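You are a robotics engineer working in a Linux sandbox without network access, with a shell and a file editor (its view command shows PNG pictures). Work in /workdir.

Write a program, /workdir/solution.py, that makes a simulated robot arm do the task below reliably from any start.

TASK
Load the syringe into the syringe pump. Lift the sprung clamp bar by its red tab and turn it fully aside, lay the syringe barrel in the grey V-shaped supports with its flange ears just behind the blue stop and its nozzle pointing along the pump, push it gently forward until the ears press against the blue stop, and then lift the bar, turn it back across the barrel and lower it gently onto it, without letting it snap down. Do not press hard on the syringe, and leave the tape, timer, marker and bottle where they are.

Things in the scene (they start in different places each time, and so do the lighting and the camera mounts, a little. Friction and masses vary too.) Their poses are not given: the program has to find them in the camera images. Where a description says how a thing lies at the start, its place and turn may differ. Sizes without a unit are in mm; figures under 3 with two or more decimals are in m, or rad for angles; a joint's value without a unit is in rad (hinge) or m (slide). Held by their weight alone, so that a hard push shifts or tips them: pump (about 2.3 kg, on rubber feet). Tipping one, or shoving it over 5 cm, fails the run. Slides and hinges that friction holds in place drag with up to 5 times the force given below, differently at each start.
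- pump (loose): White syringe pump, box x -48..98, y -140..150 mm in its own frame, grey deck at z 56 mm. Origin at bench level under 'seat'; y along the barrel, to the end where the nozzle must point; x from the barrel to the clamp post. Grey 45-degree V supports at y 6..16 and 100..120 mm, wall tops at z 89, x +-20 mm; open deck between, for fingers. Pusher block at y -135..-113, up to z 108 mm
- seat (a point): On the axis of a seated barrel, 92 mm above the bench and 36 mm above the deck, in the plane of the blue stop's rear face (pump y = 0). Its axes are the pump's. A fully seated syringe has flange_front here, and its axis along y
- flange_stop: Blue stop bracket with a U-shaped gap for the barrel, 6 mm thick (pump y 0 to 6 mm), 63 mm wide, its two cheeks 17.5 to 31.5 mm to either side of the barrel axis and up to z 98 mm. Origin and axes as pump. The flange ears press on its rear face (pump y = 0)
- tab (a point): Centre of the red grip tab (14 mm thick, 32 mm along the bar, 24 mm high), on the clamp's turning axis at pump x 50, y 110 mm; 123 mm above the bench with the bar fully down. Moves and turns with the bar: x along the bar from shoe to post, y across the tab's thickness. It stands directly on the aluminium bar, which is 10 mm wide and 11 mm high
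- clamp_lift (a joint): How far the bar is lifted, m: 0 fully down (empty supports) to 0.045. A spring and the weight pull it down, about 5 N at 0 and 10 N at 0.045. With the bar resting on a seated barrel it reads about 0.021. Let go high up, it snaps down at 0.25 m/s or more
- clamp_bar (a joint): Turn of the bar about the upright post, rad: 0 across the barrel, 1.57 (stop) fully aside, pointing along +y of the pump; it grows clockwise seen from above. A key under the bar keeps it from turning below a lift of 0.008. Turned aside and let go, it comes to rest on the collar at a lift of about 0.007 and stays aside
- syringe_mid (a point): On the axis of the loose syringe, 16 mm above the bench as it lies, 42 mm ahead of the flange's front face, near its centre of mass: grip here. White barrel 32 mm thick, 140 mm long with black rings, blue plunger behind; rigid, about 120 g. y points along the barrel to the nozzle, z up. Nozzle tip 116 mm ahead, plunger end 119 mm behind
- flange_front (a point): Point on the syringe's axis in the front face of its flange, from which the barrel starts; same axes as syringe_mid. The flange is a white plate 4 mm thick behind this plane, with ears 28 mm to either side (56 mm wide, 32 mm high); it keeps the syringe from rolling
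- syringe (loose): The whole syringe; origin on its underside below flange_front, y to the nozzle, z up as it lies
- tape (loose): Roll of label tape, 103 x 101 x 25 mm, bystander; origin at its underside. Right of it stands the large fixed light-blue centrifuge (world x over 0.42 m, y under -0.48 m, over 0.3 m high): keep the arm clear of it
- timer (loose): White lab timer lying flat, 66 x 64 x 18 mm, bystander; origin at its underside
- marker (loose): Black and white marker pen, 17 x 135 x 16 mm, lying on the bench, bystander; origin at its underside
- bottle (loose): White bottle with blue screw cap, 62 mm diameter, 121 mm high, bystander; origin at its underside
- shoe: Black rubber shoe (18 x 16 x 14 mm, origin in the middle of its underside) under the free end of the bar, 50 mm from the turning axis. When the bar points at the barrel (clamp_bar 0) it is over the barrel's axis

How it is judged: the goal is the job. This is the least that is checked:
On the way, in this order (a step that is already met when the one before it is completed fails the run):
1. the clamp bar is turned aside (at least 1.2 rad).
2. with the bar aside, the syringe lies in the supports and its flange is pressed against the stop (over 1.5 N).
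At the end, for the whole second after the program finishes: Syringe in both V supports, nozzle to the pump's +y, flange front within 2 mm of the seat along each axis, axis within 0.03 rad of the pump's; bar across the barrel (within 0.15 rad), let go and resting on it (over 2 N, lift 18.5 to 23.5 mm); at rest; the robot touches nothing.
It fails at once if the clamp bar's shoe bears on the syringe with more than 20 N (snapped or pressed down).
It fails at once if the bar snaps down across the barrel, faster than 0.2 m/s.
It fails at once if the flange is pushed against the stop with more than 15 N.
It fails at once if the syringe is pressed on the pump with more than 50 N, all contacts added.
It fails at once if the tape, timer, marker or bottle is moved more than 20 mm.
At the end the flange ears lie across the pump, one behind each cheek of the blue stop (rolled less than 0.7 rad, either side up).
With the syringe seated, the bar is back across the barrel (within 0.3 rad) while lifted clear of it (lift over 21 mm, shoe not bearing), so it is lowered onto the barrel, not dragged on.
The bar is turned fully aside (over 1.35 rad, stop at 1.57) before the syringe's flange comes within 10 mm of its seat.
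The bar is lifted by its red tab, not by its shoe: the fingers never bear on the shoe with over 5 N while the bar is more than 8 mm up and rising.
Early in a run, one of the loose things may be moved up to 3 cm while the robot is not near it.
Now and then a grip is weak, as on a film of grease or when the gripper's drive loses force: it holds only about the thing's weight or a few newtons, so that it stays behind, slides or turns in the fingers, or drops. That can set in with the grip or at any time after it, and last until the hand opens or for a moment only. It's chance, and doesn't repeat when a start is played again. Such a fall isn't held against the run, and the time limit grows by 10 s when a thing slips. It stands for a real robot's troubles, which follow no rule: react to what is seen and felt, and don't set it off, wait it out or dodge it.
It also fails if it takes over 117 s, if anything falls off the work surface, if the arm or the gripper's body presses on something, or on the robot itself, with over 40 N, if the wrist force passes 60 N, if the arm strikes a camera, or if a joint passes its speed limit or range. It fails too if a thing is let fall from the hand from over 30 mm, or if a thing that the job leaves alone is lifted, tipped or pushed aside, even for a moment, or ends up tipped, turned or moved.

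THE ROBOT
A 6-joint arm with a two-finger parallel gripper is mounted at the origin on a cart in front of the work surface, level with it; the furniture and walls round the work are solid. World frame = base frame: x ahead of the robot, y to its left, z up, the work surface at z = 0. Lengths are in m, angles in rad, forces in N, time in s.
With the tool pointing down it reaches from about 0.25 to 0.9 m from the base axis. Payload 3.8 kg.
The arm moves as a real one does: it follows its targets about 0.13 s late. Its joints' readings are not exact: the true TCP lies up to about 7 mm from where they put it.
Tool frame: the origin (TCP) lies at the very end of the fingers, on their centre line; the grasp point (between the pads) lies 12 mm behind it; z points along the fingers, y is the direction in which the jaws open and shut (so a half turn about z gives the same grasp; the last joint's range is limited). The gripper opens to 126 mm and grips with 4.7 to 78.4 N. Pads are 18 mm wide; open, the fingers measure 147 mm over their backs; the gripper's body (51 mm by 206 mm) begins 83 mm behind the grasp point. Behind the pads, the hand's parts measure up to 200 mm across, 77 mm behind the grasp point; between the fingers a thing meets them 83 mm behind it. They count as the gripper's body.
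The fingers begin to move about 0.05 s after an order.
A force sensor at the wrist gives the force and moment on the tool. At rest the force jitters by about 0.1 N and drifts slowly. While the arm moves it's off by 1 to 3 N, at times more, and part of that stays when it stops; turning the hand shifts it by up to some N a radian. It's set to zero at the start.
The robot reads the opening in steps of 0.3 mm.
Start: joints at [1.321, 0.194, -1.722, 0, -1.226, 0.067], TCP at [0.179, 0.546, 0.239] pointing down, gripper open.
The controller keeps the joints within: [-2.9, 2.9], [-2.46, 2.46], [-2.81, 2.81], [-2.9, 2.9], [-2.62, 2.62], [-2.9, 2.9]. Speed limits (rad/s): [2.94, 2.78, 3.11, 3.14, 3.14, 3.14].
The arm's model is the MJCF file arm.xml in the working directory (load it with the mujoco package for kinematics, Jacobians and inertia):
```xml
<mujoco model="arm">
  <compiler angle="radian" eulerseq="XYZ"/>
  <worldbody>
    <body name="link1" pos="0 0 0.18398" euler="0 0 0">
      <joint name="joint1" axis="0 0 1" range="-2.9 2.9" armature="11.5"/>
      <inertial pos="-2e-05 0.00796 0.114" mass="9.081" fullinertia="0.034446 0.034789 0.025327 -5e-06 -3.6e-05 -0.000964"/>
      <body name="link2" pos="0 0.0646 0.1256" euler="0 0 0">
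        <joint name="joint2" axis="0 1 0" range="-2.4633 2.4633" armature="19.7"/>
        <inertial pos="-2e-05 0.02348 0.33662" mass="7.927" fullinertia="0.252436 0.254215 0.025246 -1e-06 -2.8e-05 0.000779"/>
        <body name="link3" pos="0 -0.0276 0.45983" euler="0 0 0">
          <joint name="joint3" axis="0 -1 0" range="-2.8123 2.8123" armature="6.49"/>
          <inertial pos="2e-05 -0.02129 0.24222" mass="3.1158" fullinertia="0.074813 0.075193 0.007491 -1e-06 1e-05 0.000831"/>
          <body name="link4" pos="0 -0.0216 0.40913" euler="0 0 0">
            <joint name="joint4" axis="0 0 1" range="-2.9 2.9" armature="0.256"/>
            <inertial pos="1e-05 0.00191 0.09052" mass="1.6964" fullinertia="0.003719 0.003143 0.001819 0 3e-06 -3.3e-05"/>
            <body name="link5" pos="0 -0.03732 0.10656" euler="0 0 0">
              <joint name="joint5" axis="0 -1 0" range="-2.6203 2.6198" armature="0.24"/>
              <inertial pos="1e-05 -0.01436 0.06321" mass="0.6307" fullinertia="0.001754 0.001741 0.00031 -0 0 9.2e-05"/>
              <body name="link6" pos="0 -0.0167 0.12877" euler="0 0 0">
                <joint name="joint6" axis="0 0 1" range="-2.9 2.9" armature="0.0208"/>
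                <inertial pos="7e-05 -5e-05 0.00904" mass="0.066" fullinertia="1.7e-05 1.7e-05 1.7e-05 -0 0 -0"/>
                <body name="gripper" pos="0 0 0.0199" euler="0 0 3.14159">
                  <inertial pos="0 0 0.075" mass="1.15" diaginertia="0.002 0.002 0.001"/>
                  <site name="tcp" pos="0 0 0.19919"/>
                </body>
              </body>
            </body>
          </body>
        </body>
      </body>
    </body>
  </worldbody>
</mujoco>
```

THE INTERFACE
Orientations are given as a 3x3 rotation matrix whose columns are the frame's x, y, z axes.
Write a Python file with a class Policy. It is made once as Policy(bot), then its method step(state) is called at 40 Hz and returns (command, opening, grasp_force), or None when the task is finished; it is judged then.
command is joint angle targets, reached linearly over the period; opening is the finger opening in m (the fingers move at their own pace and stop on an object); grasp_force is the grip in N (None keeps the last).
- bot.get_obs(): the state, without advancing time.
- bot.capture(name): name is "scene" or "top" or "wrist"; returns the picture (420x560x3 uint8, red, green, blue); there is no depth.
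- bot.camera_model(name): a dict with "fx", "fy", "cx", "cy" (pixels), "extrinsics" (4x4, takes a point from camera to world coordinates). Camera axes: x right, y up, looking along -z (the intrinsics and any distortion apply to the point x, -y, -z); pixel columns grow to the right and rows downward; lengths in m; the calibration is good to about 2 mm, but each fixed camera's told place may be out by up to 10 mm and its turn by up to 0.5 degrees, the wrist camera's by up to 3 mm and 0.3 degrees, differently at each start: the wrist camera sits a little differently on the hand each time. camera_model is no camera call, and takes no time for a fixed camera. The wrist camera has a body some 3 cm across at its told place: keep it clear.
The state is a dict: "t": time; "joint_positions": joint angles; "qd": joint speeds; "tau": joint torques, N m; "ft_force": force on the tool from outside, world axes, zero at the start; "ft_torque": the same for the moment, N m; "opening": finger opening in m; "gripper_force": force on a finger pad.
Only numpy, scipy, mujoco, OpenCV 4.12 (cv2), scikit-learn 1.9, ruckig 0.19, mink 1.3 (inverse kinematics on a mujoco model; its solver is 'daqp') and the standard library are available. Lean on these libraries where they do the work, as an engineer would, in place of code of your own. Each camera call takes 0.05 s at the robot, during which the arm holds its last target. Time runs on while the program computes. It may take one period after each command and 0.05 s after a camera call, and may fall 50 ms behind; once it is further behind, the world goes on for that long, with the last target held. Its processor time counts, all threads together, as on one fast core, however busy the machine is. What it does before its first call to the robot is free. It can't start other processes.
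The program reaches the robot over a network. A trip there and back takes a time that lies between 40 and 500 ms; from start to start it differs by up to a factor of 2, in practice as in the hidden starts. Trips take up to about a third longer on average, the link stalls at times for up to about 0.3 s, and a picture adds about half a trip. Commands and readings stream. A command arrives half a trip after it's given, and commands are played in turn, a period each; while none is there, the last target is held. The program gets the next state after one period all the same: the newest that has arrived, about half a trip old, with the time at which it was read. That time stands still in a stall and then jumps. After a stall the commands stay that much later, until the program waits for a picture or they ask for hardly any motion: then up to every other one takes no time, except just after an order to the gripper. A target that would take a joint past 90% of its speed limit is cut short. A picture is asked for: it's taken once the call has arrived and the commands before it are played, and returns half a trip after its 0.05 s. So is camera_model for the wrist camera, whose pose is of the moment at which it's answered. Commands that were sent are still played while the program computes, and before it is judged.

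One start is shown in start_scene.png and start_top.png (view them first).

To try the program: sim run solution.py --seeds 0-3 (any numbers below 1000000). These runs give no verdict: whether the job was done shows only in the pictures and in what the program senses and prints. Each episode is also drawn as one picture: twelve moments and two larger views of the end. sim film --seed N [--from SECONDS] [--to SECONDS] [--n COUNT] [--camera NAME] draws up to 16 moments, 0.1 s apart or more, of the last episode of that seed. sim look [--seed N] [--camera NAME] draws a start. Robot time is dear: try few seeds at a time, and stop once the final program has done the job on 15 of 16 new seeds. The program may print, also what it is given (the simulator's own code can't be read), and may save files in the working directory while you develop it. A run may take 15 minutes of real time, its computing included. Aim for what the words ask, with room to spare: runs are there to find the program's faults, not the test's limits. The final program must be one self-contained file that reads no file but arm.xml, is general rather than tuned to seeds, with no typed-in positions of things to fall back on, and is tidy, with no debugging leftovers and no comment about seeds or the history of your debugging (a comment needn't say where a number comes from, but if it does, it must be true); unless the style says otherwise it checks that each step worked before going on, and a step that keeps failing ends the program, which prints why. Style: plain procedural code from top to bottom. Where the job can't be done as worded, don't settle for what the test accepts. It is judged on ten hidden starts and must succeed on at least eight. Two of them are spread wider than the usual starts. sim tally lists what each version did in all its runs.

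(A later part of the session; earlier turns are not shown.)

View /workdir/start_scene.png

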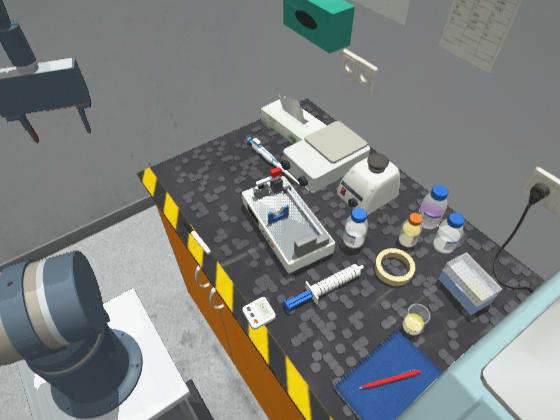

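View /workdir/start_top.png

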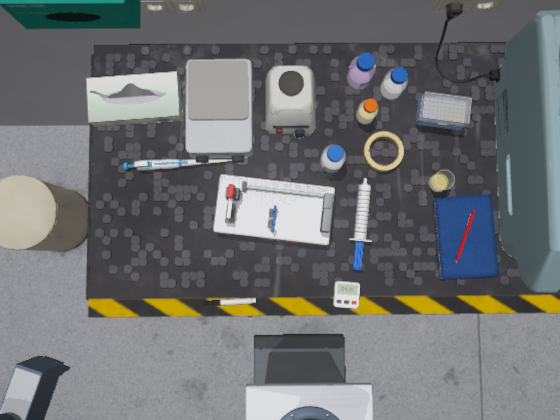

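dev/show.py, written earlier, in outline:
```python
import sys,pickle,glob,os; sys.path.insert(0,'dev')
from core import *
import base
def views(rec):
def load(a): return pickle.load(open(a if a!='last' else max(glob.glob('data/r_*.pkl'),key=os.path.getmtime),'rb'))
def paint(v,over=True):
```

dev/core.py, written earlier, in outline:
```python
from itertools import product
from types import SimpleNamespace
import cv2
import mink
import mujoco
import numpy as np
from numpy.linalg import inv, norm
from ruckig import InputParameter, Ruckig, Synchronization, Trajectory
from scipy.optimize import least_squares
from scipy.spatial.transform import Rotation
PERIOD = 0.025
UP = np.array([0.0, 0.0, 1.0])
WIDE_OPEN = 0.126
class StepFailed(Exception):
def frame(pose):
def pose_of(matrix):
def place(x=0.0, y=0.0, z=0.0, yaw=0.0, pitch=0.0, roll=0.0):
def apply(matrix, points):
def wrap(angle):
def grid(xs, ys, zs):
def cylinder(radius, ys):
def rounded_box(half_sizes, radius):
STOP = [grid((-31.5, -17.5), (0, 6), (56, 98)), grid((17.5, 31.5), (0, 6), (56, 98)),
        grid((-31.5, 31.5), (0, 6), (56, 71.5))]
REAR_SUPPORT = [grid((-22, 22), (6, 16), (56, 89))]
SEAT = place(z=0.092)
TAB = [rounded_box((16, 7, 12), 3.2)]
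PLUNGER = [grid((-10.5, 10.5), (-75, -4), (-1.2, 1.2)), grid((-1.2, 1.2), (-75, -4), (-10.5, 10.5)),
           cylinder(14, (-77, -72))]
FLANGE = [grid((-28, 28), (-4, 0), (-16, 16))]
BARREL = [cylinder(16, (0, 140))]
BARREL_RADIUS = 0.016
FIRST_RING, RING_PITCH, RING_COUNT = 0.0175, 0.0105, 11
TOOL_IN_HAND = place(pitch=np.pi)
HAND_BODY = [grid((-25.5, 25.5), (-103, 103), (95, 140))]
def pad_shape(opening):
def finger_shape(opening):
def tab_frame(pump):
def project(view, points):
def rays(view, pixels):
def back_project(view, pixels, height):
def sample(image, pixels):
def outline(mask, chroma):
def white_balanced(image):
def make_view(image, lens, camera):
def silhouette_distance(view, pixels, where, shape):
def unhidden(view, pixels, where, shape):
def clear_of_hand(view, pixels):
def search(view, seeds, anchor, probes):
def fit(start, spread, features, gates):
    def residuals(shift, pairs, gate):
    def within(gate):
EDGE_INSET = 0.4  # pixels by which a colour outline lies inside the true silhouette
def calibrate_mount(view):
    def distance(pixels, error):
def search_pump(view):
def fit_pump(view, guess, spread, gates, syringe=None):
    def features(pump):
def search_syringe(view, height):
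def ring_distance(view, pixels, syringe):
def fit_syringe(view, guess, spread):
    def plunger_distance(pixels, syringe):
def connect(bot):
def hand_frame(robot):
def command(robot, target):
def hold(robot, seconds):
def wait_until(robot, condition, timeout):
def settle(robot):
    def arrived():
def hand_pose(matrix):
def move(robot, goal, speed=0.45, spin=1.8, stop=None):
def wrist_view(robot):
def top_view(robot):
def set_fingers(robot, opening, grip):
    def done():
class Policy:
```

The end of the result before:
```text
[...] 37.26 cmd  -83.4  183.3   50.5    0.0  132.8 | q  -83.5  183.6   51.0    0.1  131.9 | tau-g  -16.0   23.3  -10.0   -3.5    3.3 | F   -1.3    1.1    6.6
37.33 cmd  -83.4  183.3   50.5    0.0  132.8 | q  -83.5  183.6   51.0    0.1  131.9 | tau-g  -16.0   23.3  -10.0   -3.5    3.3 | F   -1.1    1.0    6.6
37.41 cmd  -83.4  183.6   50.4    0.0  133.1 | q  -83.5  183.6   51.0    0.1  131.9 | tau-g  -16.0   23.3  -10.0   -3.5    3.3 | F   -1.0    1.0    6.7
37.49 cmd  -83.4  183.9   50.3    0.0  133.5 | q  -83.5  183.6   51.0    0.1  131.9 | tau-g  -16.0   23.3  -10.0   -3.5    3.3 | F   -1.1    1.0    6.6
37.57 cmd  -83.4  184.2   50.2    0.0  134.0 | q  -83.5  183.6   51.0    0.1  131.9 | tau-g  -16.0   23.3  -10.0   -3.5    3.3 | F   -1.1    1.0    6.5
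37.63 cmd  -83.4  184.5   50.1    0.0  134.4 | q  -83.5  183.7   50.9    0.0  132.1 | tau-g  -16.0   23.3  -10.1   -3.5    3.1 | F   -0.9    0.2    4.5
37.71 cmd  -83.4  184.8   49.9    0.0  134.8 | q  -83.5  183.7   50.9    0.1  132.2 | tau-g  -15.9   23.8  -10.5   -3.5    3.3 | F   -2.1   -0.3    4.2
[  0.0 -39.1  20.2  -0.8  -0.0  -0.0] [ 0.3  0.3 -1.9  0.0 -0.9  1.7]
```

```bash
cd /workdir; cat > dev/ident.py <<'E'
import sys; sys.path.insert(0,'dev')
from show import *
from scipy.signal import lfilter
rec=load(sys.argv[1]); L=rec['log']; m=base.model; d=mujoco.MjData(m)
t=np.array([l[2]['t'] for l in L]); c=np.array([l[1][0] for l in L]); q=np.array([l[2]['joint_positions'] for l in L]); qd=np.array([l[2]['qd'] for l in L]); F=np.array([l[2]['ft_force'] for l in L]); Q=np.array([l[2]['ft_torque'] for l in L])
tau=[];ext=[]
for l in L:
    d.qpos[:]=l[2]['joint_positions']; mujoco.mj_forward(m,d); tau.append(l[2]['tau']-d.qfrc_bias)
    J=np.zeros((3,6)); mujoco.mj_jacSite(m,d,J,None,0); ext.append(J.T@l[2]['ft_force'])
tau=np.array(tau); ext=np.array(ext)
def filt(D,T):
    x=np.array([np.interp(np.arange(len(c))-D,np.arange(len(c)),c[:,j]) for j in range(6)]).T; a=np.exp(-.025/T); o=x[0].copy(); x=x-o
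    for _ in range(2): x=lfilter([1-a],[1,-a],x,axis=0)
    return x+o
w=(t>55.2)&(t<56.1)
for j in(1,2,4):
    s=least_squares(lambda p:(p[2]*(filt(p[0],p[1])[w,j]-q[w,j])+p[3]-tau[w,j]),[8,.05,3000,0],x_scale=[1,.01,100,1]); print(j,s.x,s.fun.std())
    if j==1: P=s.x
kp=np.array([3900,5900,2600,0,570,0]); e=filt(P[0],P[1])-q; I=tau-kp*e
f=lambda a:' '.join('%6.1f'%x for x in a); J=[0,1,2,4]
for a,b in((7.9,10.2),(18.2,21.2),(50.8,52.2)):
    for i in np.where((t>a)&(t<b))[0][::3]: print('%.2f'%t[i],'e',f(e[i,J]*1e3),'| qd',f(qd[i:i+3,J].mean(0)*1e3),'| I',f(I[i,J]),'| ext',f(ext[i,J]),'| F',f(F[i]))
    print()
E
python dev/ident.py last
```

```text
1 [ 1.27455473e+01  1.64047193e-02  5.90044578e+03 -3.49091937e+01] 0.2762788521497757
2 [1.24030155e+01 2.88083069e-02 2.46849734e+03 1.60930154e+01] 0.08116180806593566
4 [ 1.22299580e+01  4.81652983e-02  6.11644844e+02 -2.34131889e+00] 0.04435811516665209
7.93 e    0.1   -0.8    0.1    0.1 | qd   -1.9   -0.4    0.3    1.4 | I   15.6   10.2   -8.5    2.7 | ext   -6.1   -0.6   -1.0   -1.0 | F    1.5   -9.8    1.7
8.00 e    0.1   -2.0    0.8   -1.8 | qd    0.6   -0.3    1.0    1.8 | I   15.7    9.8   -8.7    3.1 | ext   -6.0   -0.6   -1.0   -1.0 | F    1.4   -9.8    1.8
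8.07 e    0.1   -4.4    2.2   -5.6 | qd    1.9   -0.4    0.7   -0.6 | I   15.7    9.8   -9.3    3.5 | ext   -6.1   -0.5   -1.0   -1.0 | F    1.4   -9.9    1.7
8.16 e    0.1   -6.8    3.8   -9.6 | qd   -1.9   -0.5   -2.0  -11.3 | I   15.6    8.0   -9.1    3.3 | ext   -6.0   -0.5   -1.0   -1.0 | F    1.5   -9.7    1.6
8.22 e    0.1   -9.0    5.4  -12.7 | qd    0.6  -18.8    1.1  -23.4 | I   15.7   16.3  -10.0    4.0 | ext   -3.8    3.7   -2.5    0.1 | F    2.8   -5.4   -5.9
8.31 e    0.0   -9.7    6.8  -14.6 | qd    2.1  -30.7    0.1  -36.0 | I   15.9   21.1   -9.3    3.8 | ext   -2.1    3.3   -0.6    1.2 | F    4.6   -1.7   -6.3
8.38 e    0.0  -10.0    8.5  -16.1 | qd    0.7  -34.5    7.7  -47.7 | I   16.0   25.0  -10.0    4.3 | ext   -0.7    3.0    0.1    1.6 | F    4.6    0.7   -6.1
8.45 e   -0.0   -9.9    9.2  -16.5 | qd    0.4  -33.0   22.1  -57.9 | I   16.1   25.1  -12.9    4.4 | ext    0.1    3.7   -0.2    1.8 | F    4.7    2.0   -7.5
8.53 e   -0.0   -9.5    8.9  -15.8 | qd   -1.7  -32.3   25.9  -60.1 | I   16.1   23.0  -12.7    4.1 | ext    0.1    3.9   -0.8    1.5 | F    3.9    1.7   -7.5
8.61 e   -0.0   -7.5    7.3  -11.9 | qd   -0.0  -25.6   23.2  -55.5 | I   16.1   13.1   -8.7    2.1 | ext    0.3    4.1   -1.0    1.4 | F    3.5    1.9   -7.6
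8.68 e    0.0   -5.9    5.8   -8.4 | qd   -1.0  -21.4   19.3  -43.0 | I   16.0    2.2   -4.2    0.2 | ext   -0.0    4.3   -1.5    1.2 | F    3.2    1.2   -7.9
8.76 e   -0.0   -4.0    4.1   -4.8 | qd   -0.5  -18.4   14.8  -31.9 | I   16.0   -8.7    0.6   -1.3 | ext   -0.1    4.4   -1.9    0.9 | F    2.4    0.7   -7.7
8.83 e   -0.0   -2.7    3.0   -2.5 | qd    0.2  -15.3    9.2  -21.0 | I   16.0  -16.4    4.2   -2.1 | ext   -0.2    4.5   -2.7    0.3 | F    1.0    0.0   -7.4
8.91 e   -0.0   -1.7    2.4   -1.1 | qd    1.4  -10.3    6.9  -15.0 | I   16.0  -22.4    6.7   -2.5 | ext   -0.2    4.9   -3.7   -0.1 | F   -0.2   -0.5   -7.7
8.97 e   -0.0   -1.1    2.0   -0.3 | qd   -0.5   -4.1    2.4   -9.9 | I   15.9  -26.1    8.4   -2.7 | ext   -0.2    5.0   -4.1   -0.4 | F   -0.9   -0.7   -7.6
9.05 e   -0.0   -0.7    1.6    0.4 | qd   -1.6   -3.9    5.3   -7.1 | I   16.0  -29.2    9.9   -2.7 | ext   -0.4    5.1   -4.4   -0.5 | F   -1.2   -1.1   -7.6
9.12 e   -0.0   -0.5    1.4    0.8 | qd   -0.1   -0.3    2.6   -3.2 | I   16.0  -30.7   11.1   -2.7 | ext   -0.3    5.1   -4.9   -0.9 | F   -2.2   -1.4   -7.5
9.20 e   -0.0   -0.3    1.2    1.2 | qd   -1.5   -0.3    1.8   -3.6 | I   16.0  -32.0   12.1   -2.8 | ext   -0.5    5.2   -5.1   -1.0 | F   -2.4   -1.7   -7.4
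9.28 e   -0.0   -0.2    0.9    1.5 | qd    2.1   -0.6    2.2   -3.7 | I   15.9  -32.8   13.1   -2.8 | ext   -0.4    5.3   -5.4   -1.2 | F   -2.8   -1.8   -7.5
9.35 e   -0.0   -0.2    0.8    1.7 | qd   -2.0   -0.2    0.1   -2.4 | I   15.9  -33.1   13.7   -2.8 | ext   -0.5    5.4   -5.7   -1.4 | F   -3.3   -2.2   -7.5
9.43 e    0.0   -0.1    0.6    1.9 | qd    0.6    0.1    0.3   -3.0 | I   15.8  -33.5   14.3   -2.8 | ext   -0.5    5.4   -5.8   -1.4 | F   -3.5   -2.2   -7.5
9.51 e   -0.0   -0.1    0.5    2.1 | qd   -1.2    0.8    0.8   -0.7 | I   15.9  -33.8   14.7   -2.8 | ext   -0.5    5.5   -6.1   -1.6 | F   -3.8   -2.4   -7.5
10.00 e   -0.0   -0.0    0.1    2.6 | qd   -0.3   -1.3    0.1    1.4 | I   15.8  -34.5   16.3   -2.8 | ext   -0.5    5.6   -6.5   -1.8 | F   -4.5   -2.7   -7.5
10.08 e    0.0   -0.0    0.1    2.7 | qd    0.6   -0.0    2.1    0.1 | I   15.8  -34.5   16.4   -2.8 | ext   -0.6    5.5   -6.4   -1.8 | F   -4.5   -2.8   -7.3
10.15 e    0.0   -0.0    0.1    2.7 | qd    1.7    0.2    1.7   -1.1 | I   15.7  -34.6   16.5   -2.8 | ext   -0.5    5.6   -6.5   -1.9 | F   -4.6   -2.8   -7.4

18.21 e   -0.1    1.9   -2.9    3.3 | qd    0.5    0.5    1.3    1.1 | I   16.1  -34.7   17.8   -2.5 | ext    3.5    4.2   -0.7    1.7 | F    2.2    6.8   -8.0
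18.28 e   -0.1    2.0   -2.9    3.3 | qd   -0.2   -1.1    1.3    1.9 | I   16.1  -34.9   17.8   -2.5 | ext    3.4    3.9   -0.5    1.7 | F    2.3    6.7   -7.5
18.36 e   -0.1    2.0   -2.9    3.3 | qd   -1.2    0.4    2.1   -0.8 | I   16.0  -34.8   17.7   -2.5 | ext    3.5    4.1   -0.6    1.7 | F    2.3    6.8   -7.8
18.43 e   -0.1    2.9   -3.6    4.9 | qd   -0.1   -1.4    1.0   -1.5 | I   16.1  -35.4   18.3   -2.9 | ext    3.4    4.0   -0.6    1.7 | F    2.2    6.7   -7.7
18.50 e   -0.1    4.5   -4.6    7.5 | qd    0.1    1.2   -1.5   11.6 | I   16.0  -35.4   18.6   -3.2 | ext    3.4    4.0   -0.6    1.7 | F    2.2    6.7   -7.7
18.57 e   -0.1    6.1   -5.6    9.3 | qd    0.2    3.1   -4.9   14.8 | I   16.2  -35.2   18.5   -3.6 | ext    3.4    4.4   -2.4    0.6 | F   -0.7    5.6   -7.5
18.65 e   -0.1    7.7   -6.5   10.8 | qd   -1.0   -2.4   -2.1   26.3 | I   15.9  -27.6   15.2   -2.8 | ext    3.2    5.1   -5.0   -0.9 | F   -4.6    3.6   -7.4
18.73 e   -0.0    9.0   -7.4   10.9 | qd   -2.2   19.7  -13.4   50.5 | I   15.8  -20.9   11.4   -1.5 | ext    0.6    5.0   -6.2   -1.9 | F   -5.6   -1.2   -6.4
18.80 e   -0.0    7.5   -6.2    7.6 | qd    1.0   32.0  -24.6   53.3 | I   15.7  -17.6    9.9    0.2 | ext    0.4    4.6   -5.5   -1.6 | F   -4.6   -1.1   -6.0
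18.88 e   -0.0    5.0   -4.2    3.3 | qd   -1.2   27.2  -19.3   39.7 | I   15.7   -5.9    4.9    1.4 | ext    0.4    4.0   -3.9   -0.8 | F   -2.3   -0.2   -5.7
18.95 e   -0.0    3.3   -3.3    1.1 | qd   -0.3   20.2   -8.6   21.1 | I   15.7    3.1    1.3    2.0 | ext    0.5    4.0   -2.9   -0.1 | F   -0.5    0.6   -6.3
19.02 e   -0.0    2.0   -2.7   -0.1 | qd    0.1   14.5   -7.6   14.6 | I   15.7   11.2   -1.5    2.2 | ext    0.6    3.6   -2.1    0.3 | F    0.5    1.3   -5.9
19.10 e   -0.0    1.3   -2.4   -0.8 | qd    0.5    9.9   -6.2   12.2 | I   15.7   16.3   -3.4    2.1 | ext    0.7    3.5   -1.3    0.9 | F    1.9    2.0   -6.3
19.18 e   -0.0    0.9   -2.1   -1.3 | qd    1.0    3.9   -5.4    8.1 | I   15.6   19.5   -4.8    1.9 | ext    0.7    3.2   -0.6    1.2 | F    2.9    2.3   -6.0
19.25 e   -0.0    0.7   -1.8   -1.6 | qd   -1.1    3.0   -4.6    6.2 | I   15.6   21.4   -6.3    1.6 | ext    0.6    2.7    0.6    1.8 | F    4.5    2.8   -5.8
19.32 e   -0.0    0.6   -1.7   -1.9 | qd    0.9    1.2   -2.8    4.3 | I   15.6   22.1   -6.9    1.6 | ext    0.7    2.9    0.6    2.0 | F    4.8    3.1   -6.2
19.41 e   -0.0    0.5   -1.7   -1.9 | qd    0.5    1.5   -3.3    1.4 | I   15.6   22.6   -7.1    1.6 | ext    0.7    2.8    0.7    2.0 | F    5.0    3.2   -6.2
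19.48 e   -0.0    0.5   -1.7   -1.9 | qd    1.2    3.5   -1.3    3.5 | I   15.7   22.8   -7.1    1.7 | ext    0.6    3.0    0.6    1.9 | F    4.8    2.9   -6.3
19.55 e   -0.0    0.6   -1.7   -1.9 | qd   -1.9    3.3   -3.4    3.5 | I   15.6   22.6   -7.0    1.6 | ext    0.8    2.9    0.7    2.0 | F    4.8    3.2   -6.2
19.63 e   -0.0    0.5   -1.7   -1.9 | qd    0.1    1.8    1.5    3.7 | I   15.5   22.7   -6.9    1.7 | ext    0.7    2.9    0.6    1.9 | F    4.7    3.1   -6.2
19.71 e   -0.1    0.6   -1.7   -1.9 | qd   -1.5    2.0   -0.6    4.4 | I   15.7   22.5   -7.0    1.6 | ext    0.7    2.8    0.6    1.9 | F    4.6    3.0   -6.0
19.77 e   -0.0    0.6   -1.7   -1.9 | qd   -1.2    3.9   -2.7    4.2 | I   15.6   22.6   -6.9    1.6 | ext    0.6    3.0    0.5    1.9 | F    4.7    2.9   -6.3
19.86 e   -0.0    0.6   -1.7   -1.9 | qd   -0.5    2.2   -2.4    3.8 | I   15.6   22.6   -7.0    1.7 | ext    0.7    2.9    0.6    1.9 | F    4.7    3.0   -6.2
19.93 e   -0.0    0.6   -1.7   -1.9 | qd   -0.8    1.9   -2.1    3.5 | I   15.6   22.5   -6.9    1.6 | ext    0.7    3.0    0.4    1.9 | F    4.6    3.0   -6.4
20.01 e   -0.0    0.6   -1.7   -1.9 | qd    0.6    2.0   -1.8    4.0 | I   15.6   22.6   -7.0    1.6 | ext    0.8    2.9    0.6    1.9 | F    4.6    3.2   -6.2
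20.07 e   -0.0    0.6   -1.7   -1.9 | qd   -0.8    2.5   -1.5    3.6 | I   15.6   22.3   -7.0    1.6 | ext    0.7    2.9    0.4    1.8 | F    4.4    3.0   -6.1
20.15 e    0.0    0.6   -1.7   -1.9 | qd    2.2    2.1   -3.0    4.9 | I   15.5   22.6   -7.0    1.6 | ext    0.8    2.9    0.4    1.8 | F    4.4    3.0   -6.2
20.23 e   -0.1    0.6   -1.7   -1.9 | qd   -1.0    2.6   -1.9    4.5 | I   15.7   22.4   -7.0    1.6 | ext    0.9    2.7    0.7    1.9 | F    4.6    3.3   -5.9
20.30 e   -0.0    0.6   -1.7   -1.8 | qd   -2.0    2.9   -1.0    5.6 | I   15.7   22.5   -6.9    1.6 | ext    0.8    3.0    0.4    1.8 | F    4.4    3.1   -6.3
20.38 e   -0.0    0.6   -1.7   -1.9 | qd   -1.5    2.2   -3.3    4.9 | I   15.7   22.4   -6.9    1.6 | ext    0.7    2.9    0.5    1.8 | F    4.5    3.0   -6.1
20.45 e   -0.0    0.6   -1.7   -1.8 | qd   -1.2    2.6   -0.3    3.5 | I   15.6   22.3   -7.0    1.6 | ext    0.8    3.0    0.6    2.0 | F    4.7    3.3   -6.4
20.52 e   -0.0    0.6   -1.7   -1.9 | qd    2.4    1.7   -0.0    5.3 | I   15.6   22.5   -7.0    1.6 | ext    0.8    2.8    0.7    1.9 | F    4.7    3.2   -6.1
20.60 e   -0.0    0.6   -1.7   -1.9 | qd    1.1    2.2   -1.3    5.2 | I   15.7   22.5   -7.0    1.6 | ext    0.8    2.9    0.5    1.9 | F    4.4    3.2   -6.1
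20.68 e   -0.0    0.6   -1.8   -1.9 | qd    0.8    3.4   -1.3    3.4 | I   15.6   22.6   -6.9    1.6 | ext    0.7    2.7    0.7    1.9 | F    4.6    3.0   -5.9
20.75 e   -0.0    0.6   -1.7   -1.8 | qd    0.4    3.4   -1.0    2.5 | I   15.6   22.4   -7.0    1.6 | ext    0.6    2.8    0.6    1.8 | F    4.5    2.9   -6.0
20.82 e   -0.0    0.6   -1.7   -1.9 | qd    1.3    1.8   -1.9    3.4 | I   15.5   22.5   -7.0    1.6 | ext    0.7    2.6    0.7    1.9 | F    4.5    3.0   -5.7
20.90 e   -0.0    0.5   -1.7   -2.1 | qd   -0.8    0.8   -2.3    2.3 | I   15.6   22.9   -7.1    1.7 | ext    0.5    2.8    0.5    1.8 | F    4.6    2.7   -6.0
20.98 e   -0.0    0.4   -1.6   -2.1 | qd   -0.3   -1.0   -0.8   -0.4 | I   15.6   23.3   -7.2    1.8 | ext    0.6    2.8    0.7    1.9 | F    4.7    3.0   -6.0
21.05 e   -0.0    0.4   -1.6   -2.2 | qd    1.1   -0.5    0.8   -1.9 | I   15.5   23.4   -7.2    1.8 | ext    0.7    2.7    0.6    1.9 | F    4.6    3.0   -5.9
21.13 e   -0.0    0.4   -1.7   -2.1 | qd   -0.8   -3.0    0.0    0.8 | I   15.6   23.5   -7.2    1.8 | ext    0.7    2.7    0.7    1.9 | F    4.6    3.0   -5.9

50.81 e   -1.0   -0.8   -0.0   -1.5 | qd   -0.0    1.4   -0.2   -0.7 | I  -13.3    9.2   -8.9    2.7 | ext   -0.7   -0.2    0.3    0.1 | F    0.7   -0.9    0.3
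50.88 e   -1.1   -0.8   -0.1   -1.4 | qd    0.1   -0.5   -1.1    0.9 | I  -14.4    7.8   -8.9    2.7 | ext   -0.7   -0.2    0.2    0.0 | F    0.6   -1.0    0.3
50.96 e   -0.9   -0.8   -0.1   -1.5 | qd   -6.2    0.4   -0.3    1.7 | I  -13.7    6.5   -8.8    2.7 | ext    0.5   -0.4    0.5    0.1 | F   -0.0    0.8    0.6
51.03 e   -0.6   -0.8   -0.1   -1.6 | qd   -0.6    1.4   -0.6    2.0 | I  -15.2    4.7   -8.9    2.7 | ext    2.6   -0.5    0.8    0.3 | F   -0.8    4.0    0.5
51.10 e   -0.5   -1.9    0.6   -3.4 | qd   -0.1    1.3   -0.5   -0.3 | I  -16.8    3.8   -9.3    3.2 | ext    3.2   -0.5    0.9    0.4 | F   -1.1    4.9    0.5
51.17 e   -0.5   -4.3    2.1   -7.2 | qd   -3.7   -0.9    0.6    0.3 | I  -17.3    1.3   -9.6    3.1 | ext    3.2   -0.6    1.0    0.4 | F   -1.1    5.0    0.7
51.25 e   -0.4   -6.6    3.8  -11.2 | qd   -1.7  -20.9    2.1  -25.2 | I  -17.6    0.6   -8.9    2.2 | ext    3.1    1.8   -0.6    0.5 | F   -0.8    4.9   -3.2
51.33 e   -0.3   -7.0    5.4  -12.7 | qd   -1.0  -35.9   -1.8  -46.9 | I  -17.9    4.9   -7.4    1.8 | ext    3.4    3.0    0.7    2.1 | F    3.3    7.1   -6.6
51.41 e   -0.2   -6.6    7.1  -12.6 | qd   -1.7  -36.4    2.1  -56.5 | I  -17.7    6.2   -7.7    2.1 | ext    2.6    3.4    0.2    1.9 | F    3.4    5.8   -7.0
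51.48 e   -0.1   -6.6    8.5  -12.9 | qd   -1.7  -33.0   17.6  -52.5 | I  -17.9    6.2  -10.1    2.4 | ext    2.5    3.8   -0.4    1.7 | F    2.8    5.4   -7.5
51.56 e    0.0   -6.2    8.5  -12.4 | qd    1.1  -32.6   24.8  -57.3 | I  -18.2    3.4  -11.3    2.1 | ext    2.4    4.3   -1.0    1.5 | F    2.4    5.1   -8.0
51.63 e    0.0   -6.2    8.5  -12.2 | qd    0.8  -30.9   20.1  -56.1 | I  -18.3    2.9  -11.3    2.0 | ext    2.4    4.2   -0.9    1.6 | F    2.6    5.2   -8.0
51.71 e   -0.0   -6.3    8.5  -12.2 | qd   -0.2  -31.0   20.5  -56.1 | I  -18.3    2.8  -11.2    2.1 | ext    2.7    4.4   -1.0    1.6 | F    2.4    5.6   -8.3
51.77 e    0.0   -6.4    8.7  -12.4 | qd   -0.6  -26.7   18.5  -49.1 | I  -18.3    4.3  -11.6    2.2 | ext    2.9    4.4   -0.8    1.7 | F    2.7    6.0   -8.4
51.86 e    0.0   -5.1    7.8  -10.2 | qd   -0.9  -18.9   14.7  -32.0 | I  -18.3   -0.1  -10.0    1.2 | ext    2.3    4.3   -1.4    1.3 | F    1.8    4.6   -7.7
51.93 e    0.0   -4.0    6.9   -8.0 | qd   -0.6   -8.8   12.9  -21.9 | I  -18.4   -8.4   -6.3   -0.1 | ext    2.6    4.6   -1.5    1.4 | F    1.8    5.2   -8.4
52.00 e    0.0   -3.4    6.1   -6.6 | qd    0.3   -4.5    8.7  -19.3 | I  -18.3  -13.0   -4.1   -0.9 | ext    2.5    4.7   -1.8    1.2 | F    1.5    4.8   -8.3
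```

```bash
cd /workdir; cat > dev/cal.py <<'E'
import sys; sys.path.insert(0,'dev')
from show import *
import core
np.set_printoptions(precision=2,suppress=True,linewidth=200)
V=views(load('data/r_2209897.pkl'))
pump=np.array([0.5574,0.116,0.0041,0.1833,0,0,.0075,1.56])
for i in (9,10,11,6,7,8):
    v=V[i]
    if i>=9:
        g=pump.copy()
        if i==10: g[6]=.029
        if i==11: g[6:]=.021,0
        S=pose_of(frame(pump)@SEAT@place(y=-.001)); p,c=fit_pump(v,g,[.005,.005,.003,.02,.005,.005,.002,.05],(6,3,2),S); print(v.t,'pump',p*1e3,c)
    elif i==6: S=np.array([0.5168,-0.2305,0.0244,1.4065,0,0]); p=pump
    else: S=pose_of(v.hand@frame([.0438,0,.008,np.pi/2,0,0]))
    s,c=fit_syringe(v,S,[.005,.005,.005,.02,.1,0]); ref=inv(frame(p)@SEAT) if i>=9 else inv(v.hand) if i>6 else np.eye(4)
    print(v.t,' both',pose_of(ref@frame(s))*1e3,c)
    lines=clear_of_hand(v,v.line_pixels)
    r,c=fit(s,[.005,.005,.01,.02,.1,0],lambda _:[(lines,lambda p,x:ring_distance(v,p,x))],(3,2)); print('   rings',pose_of(ref@frame(r))*1e3,c)
    blue=clear_of_hand(v,v.blue_outline)
    def dist(p,x):
        sh=[grid((-x[1],x[1]),(-75+x[0],-4),(-x[5],x[5])),grid((-x[5],x[5]),(-75+x[0],-4),(-x[1],x[1])),cylinder(x[2],(-77+x[0],-77+x[0]+x[3]))]
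        return silhouette_distance(v,p,frame(r)@place(x[4]/1000),sh)+.4
    blue=unhidden(v,blue,frame(r),FLANGE)
    print('   plunger end,rib,disc,thick,lat',*fit([0,10.5,14,5,0,1.2],[3,2,2,2,2,0],lambda _:[(blue,dist)],(4,2)))
E
python dev/cal.py
```

```text
mount [-1.32  1.53 -0.37  1.21 -0.22  0.04] 312
48.1083 pump [ 557.46  115.91    4.6   183.57    0.09    0.2     7.79 1558.66] [70, 46]
48.1083  both [ 0.12 -1.    1.76 -1.45 -0.66 -0.2 ] [169, 752]
   rings [ 0.08 -0.13 -1.07 -0.89 14.42 -0.2 ] [751]
   plunger end,rib,disc,thick,lat [-1.84  9.8  13.72  3.02 -0.3   1.2 ] [239]
52.45 pump [ 551.52  117.02    2.09  141.77    2.05   -1.47   29.37 1547.92] [53, 26]
52.45  both [ 4.41 -3.97  3.13 31.23  8.77  1.53] [51, 996]
   rings [ 5.   -3.94  2.97 39.51 10.74  1.55] [1009]
   plunger end,rib,disc,thick,lat [-0.    9.24 14.    5.    0.35  1.2 ] [106]
61.3333 pump [558.23 115.84   4.34 175.98  -0.2   -0.03  21.22   4.41] [134, 15]
61.3333  both [ 0.48 -0.61  0.81 -5.48 -8.2   0.03] [68, 618]
   rings [ 0.36 -0.47 -0.25 -4.93  3.83  0.03] [622]
   plunger end,rib,disc,thick,lat [-1.3   9.28 13.77  4.32 -0.32  1.2 ] [194]
27.5167  both [ 516.84 -230.52   24.35 1406.47  -23.36    0.  ] [165, 507]
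   rings [ 516.09 -230.44   21.14 1407.56   -5.27    0.  ] [510]
   plunger end,rib,disc,thick,lat [-1.33 10.51 14.16  4.74 -0.36  1.2 ] [140]
32.7  both [  43.81    0.2     8.4  1571.13  -22.81   -0.  ] [214, 543]
   rings [  42.17   -0.03    4.66 1569.95    6.1     0.  ] [552]
   plunger end,rib,disc,thick,lat [-1.85 10.39 14.58  7.23 -0.07  1.2 ] [109]
35.1083  both [  43.77    0.17    8.24 1571.41  -17.42   -0.  ] [390, 562]
   rings [  41.6    -0.17    3.46 1568.79   14.83    0.  ] [565]
   plunger end,rib,disc,thick,lat [ 0.77 10.4  13.92  2.66  0.03  1.2 ] [284]
```

```bash
cd /workdir; cat > dev/cal2.py <<'E'
import sys; sys.path.insert(0,'dev')
from show import *
V=views(load('data/r_2209897.pkl'))
pics,log=pickle.load(open('data/p1_5701.pkl','rb'))
V0=views(dict(models=dict(wrist=(pics[2]['m'],pics[2]['s'])),pics=[pics[4],pics[11]]))
out=[]
for v,S,(x0,y0) in((V[6],[0.5161,-0.2304,0.0211,1.4075,0,0],(240,40)),(V[7],pose_of(V[7].hand@frame([.0422,0,.0047,np.pi/2,0,0])),(235,5)),(V0[1],[0.4511,-0.0574,0.0218,-2.1778,0,0],(200,100))):
    lines=clear_of_hand(v,v.line_pixels)
    r,c=fit(S,[.005,.005,.01,.02,.0,0],lambda _:[(lines,lambda p,x:ring_distance(v,p,x))],(3,2)); print(r)
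    K=5; im=cv2.resize(v.im[...,::-1],None,fx=K,fy=K,interpolation=cv2.INTER_CUBIC)
    for P in PLUNGER+FLANGE+BARREL: cv2.polylines(im,[cv2.convexHull(((project(v,apply(frame(r),P))+.5)*K-.5).round().astype(np.int32))],True,(0,255,0),1)
    out.append(im[y0*K:(y0+250)*K,x0*K:(x0+130)*K])
cv2.imwrite('m.png',np.hstack(out))
E
python dev/cal2.py
```

View /workdir/m.png

```text
mount [-1.32  1.53 -0.37  1.21 -0.22  0.04] 312
mount [-1.7  -1.31 -0.04  1.54 -0.16  0.09] 313
[ 0.5158759  -0.23046274  0.02024904  1.40705874  0.          0.        ]
[ 5.15232742e-01 -2.30232845e-01  1.74734518e-01  1.40556953e+00
 -3.48615868e-04  7.30864851e-06]
[ 0.45108483 -0.05722173  0.02131696 -2.17719276  0.          0.        ]
```

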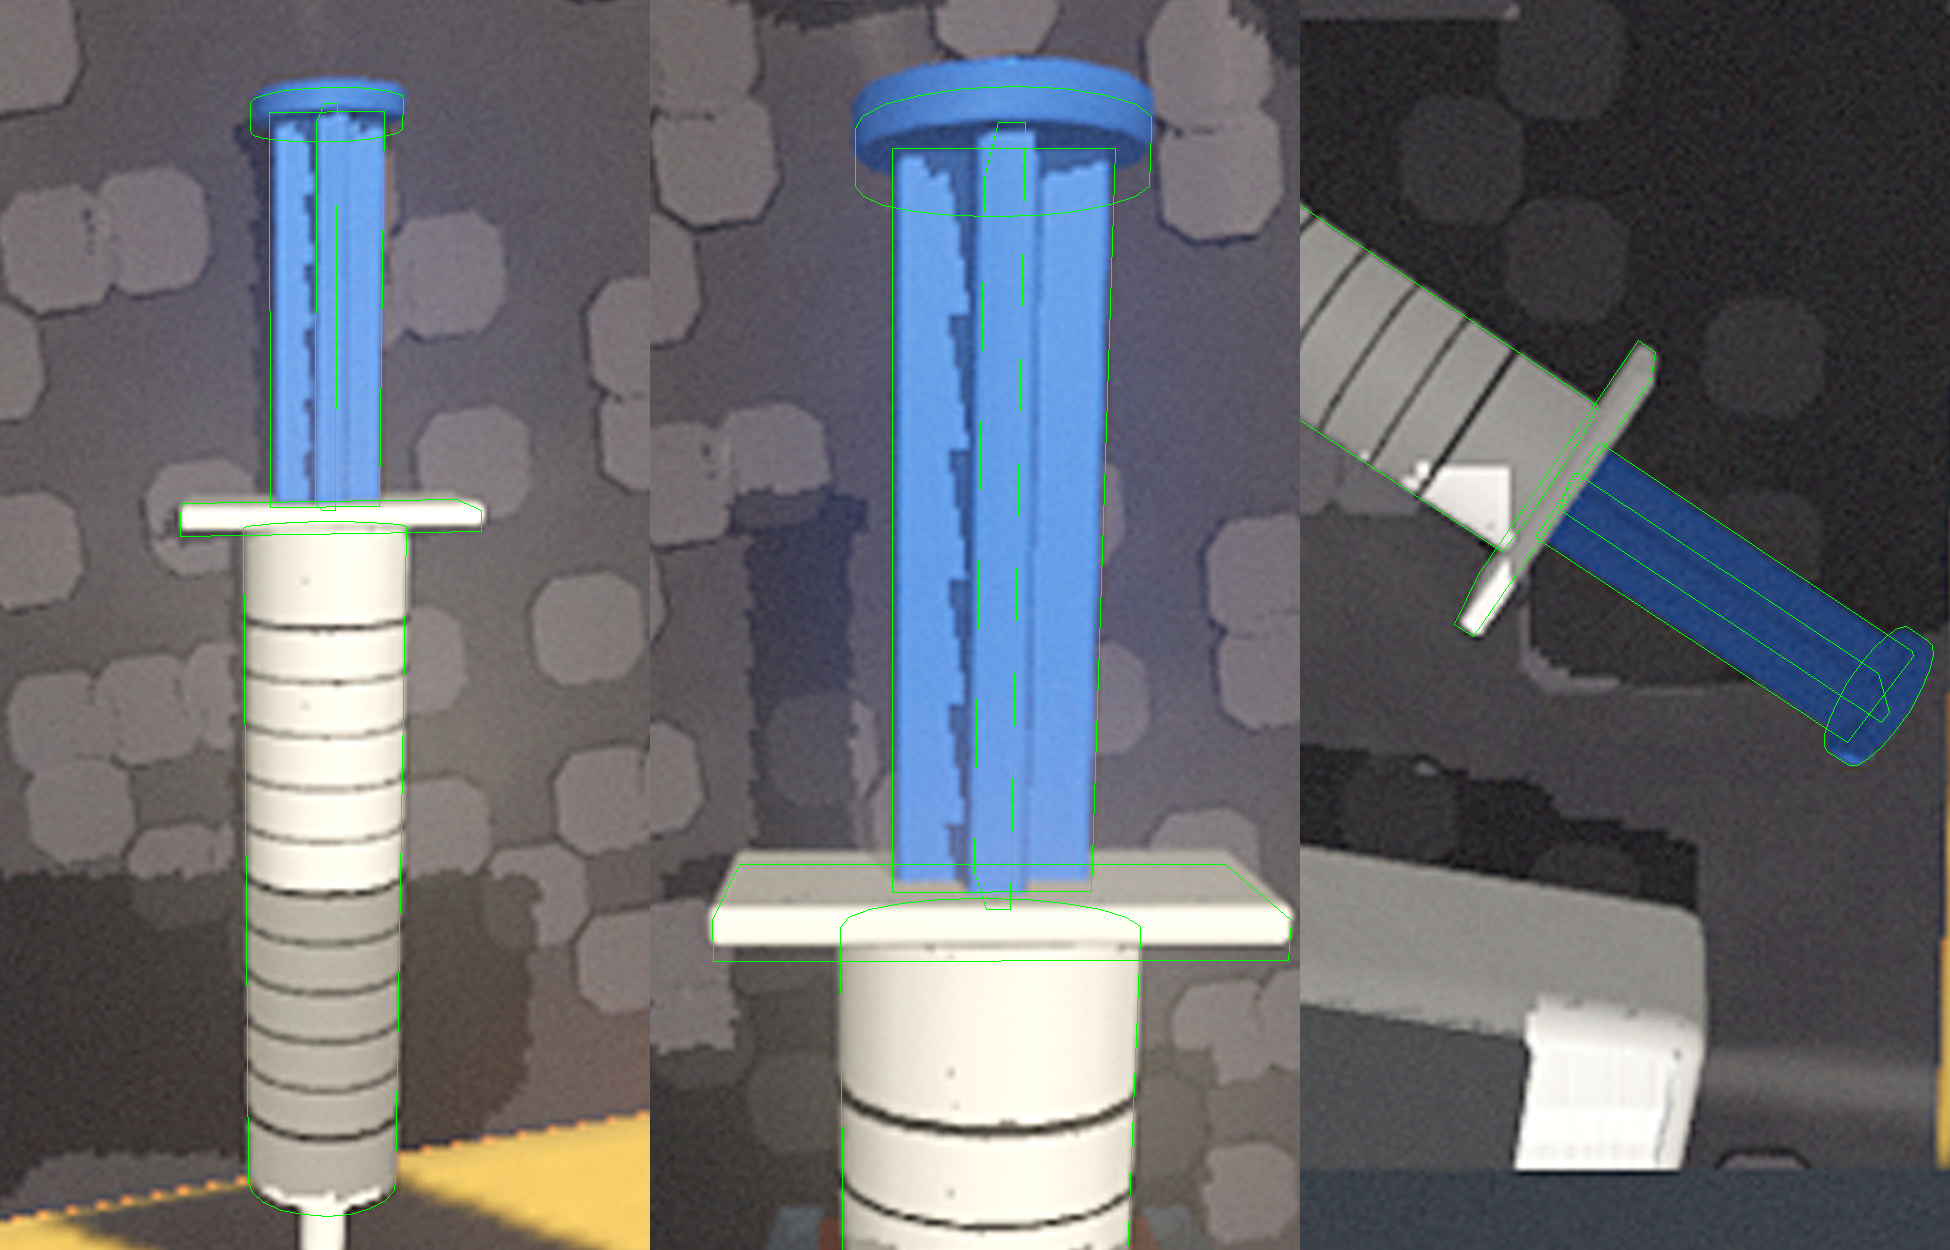

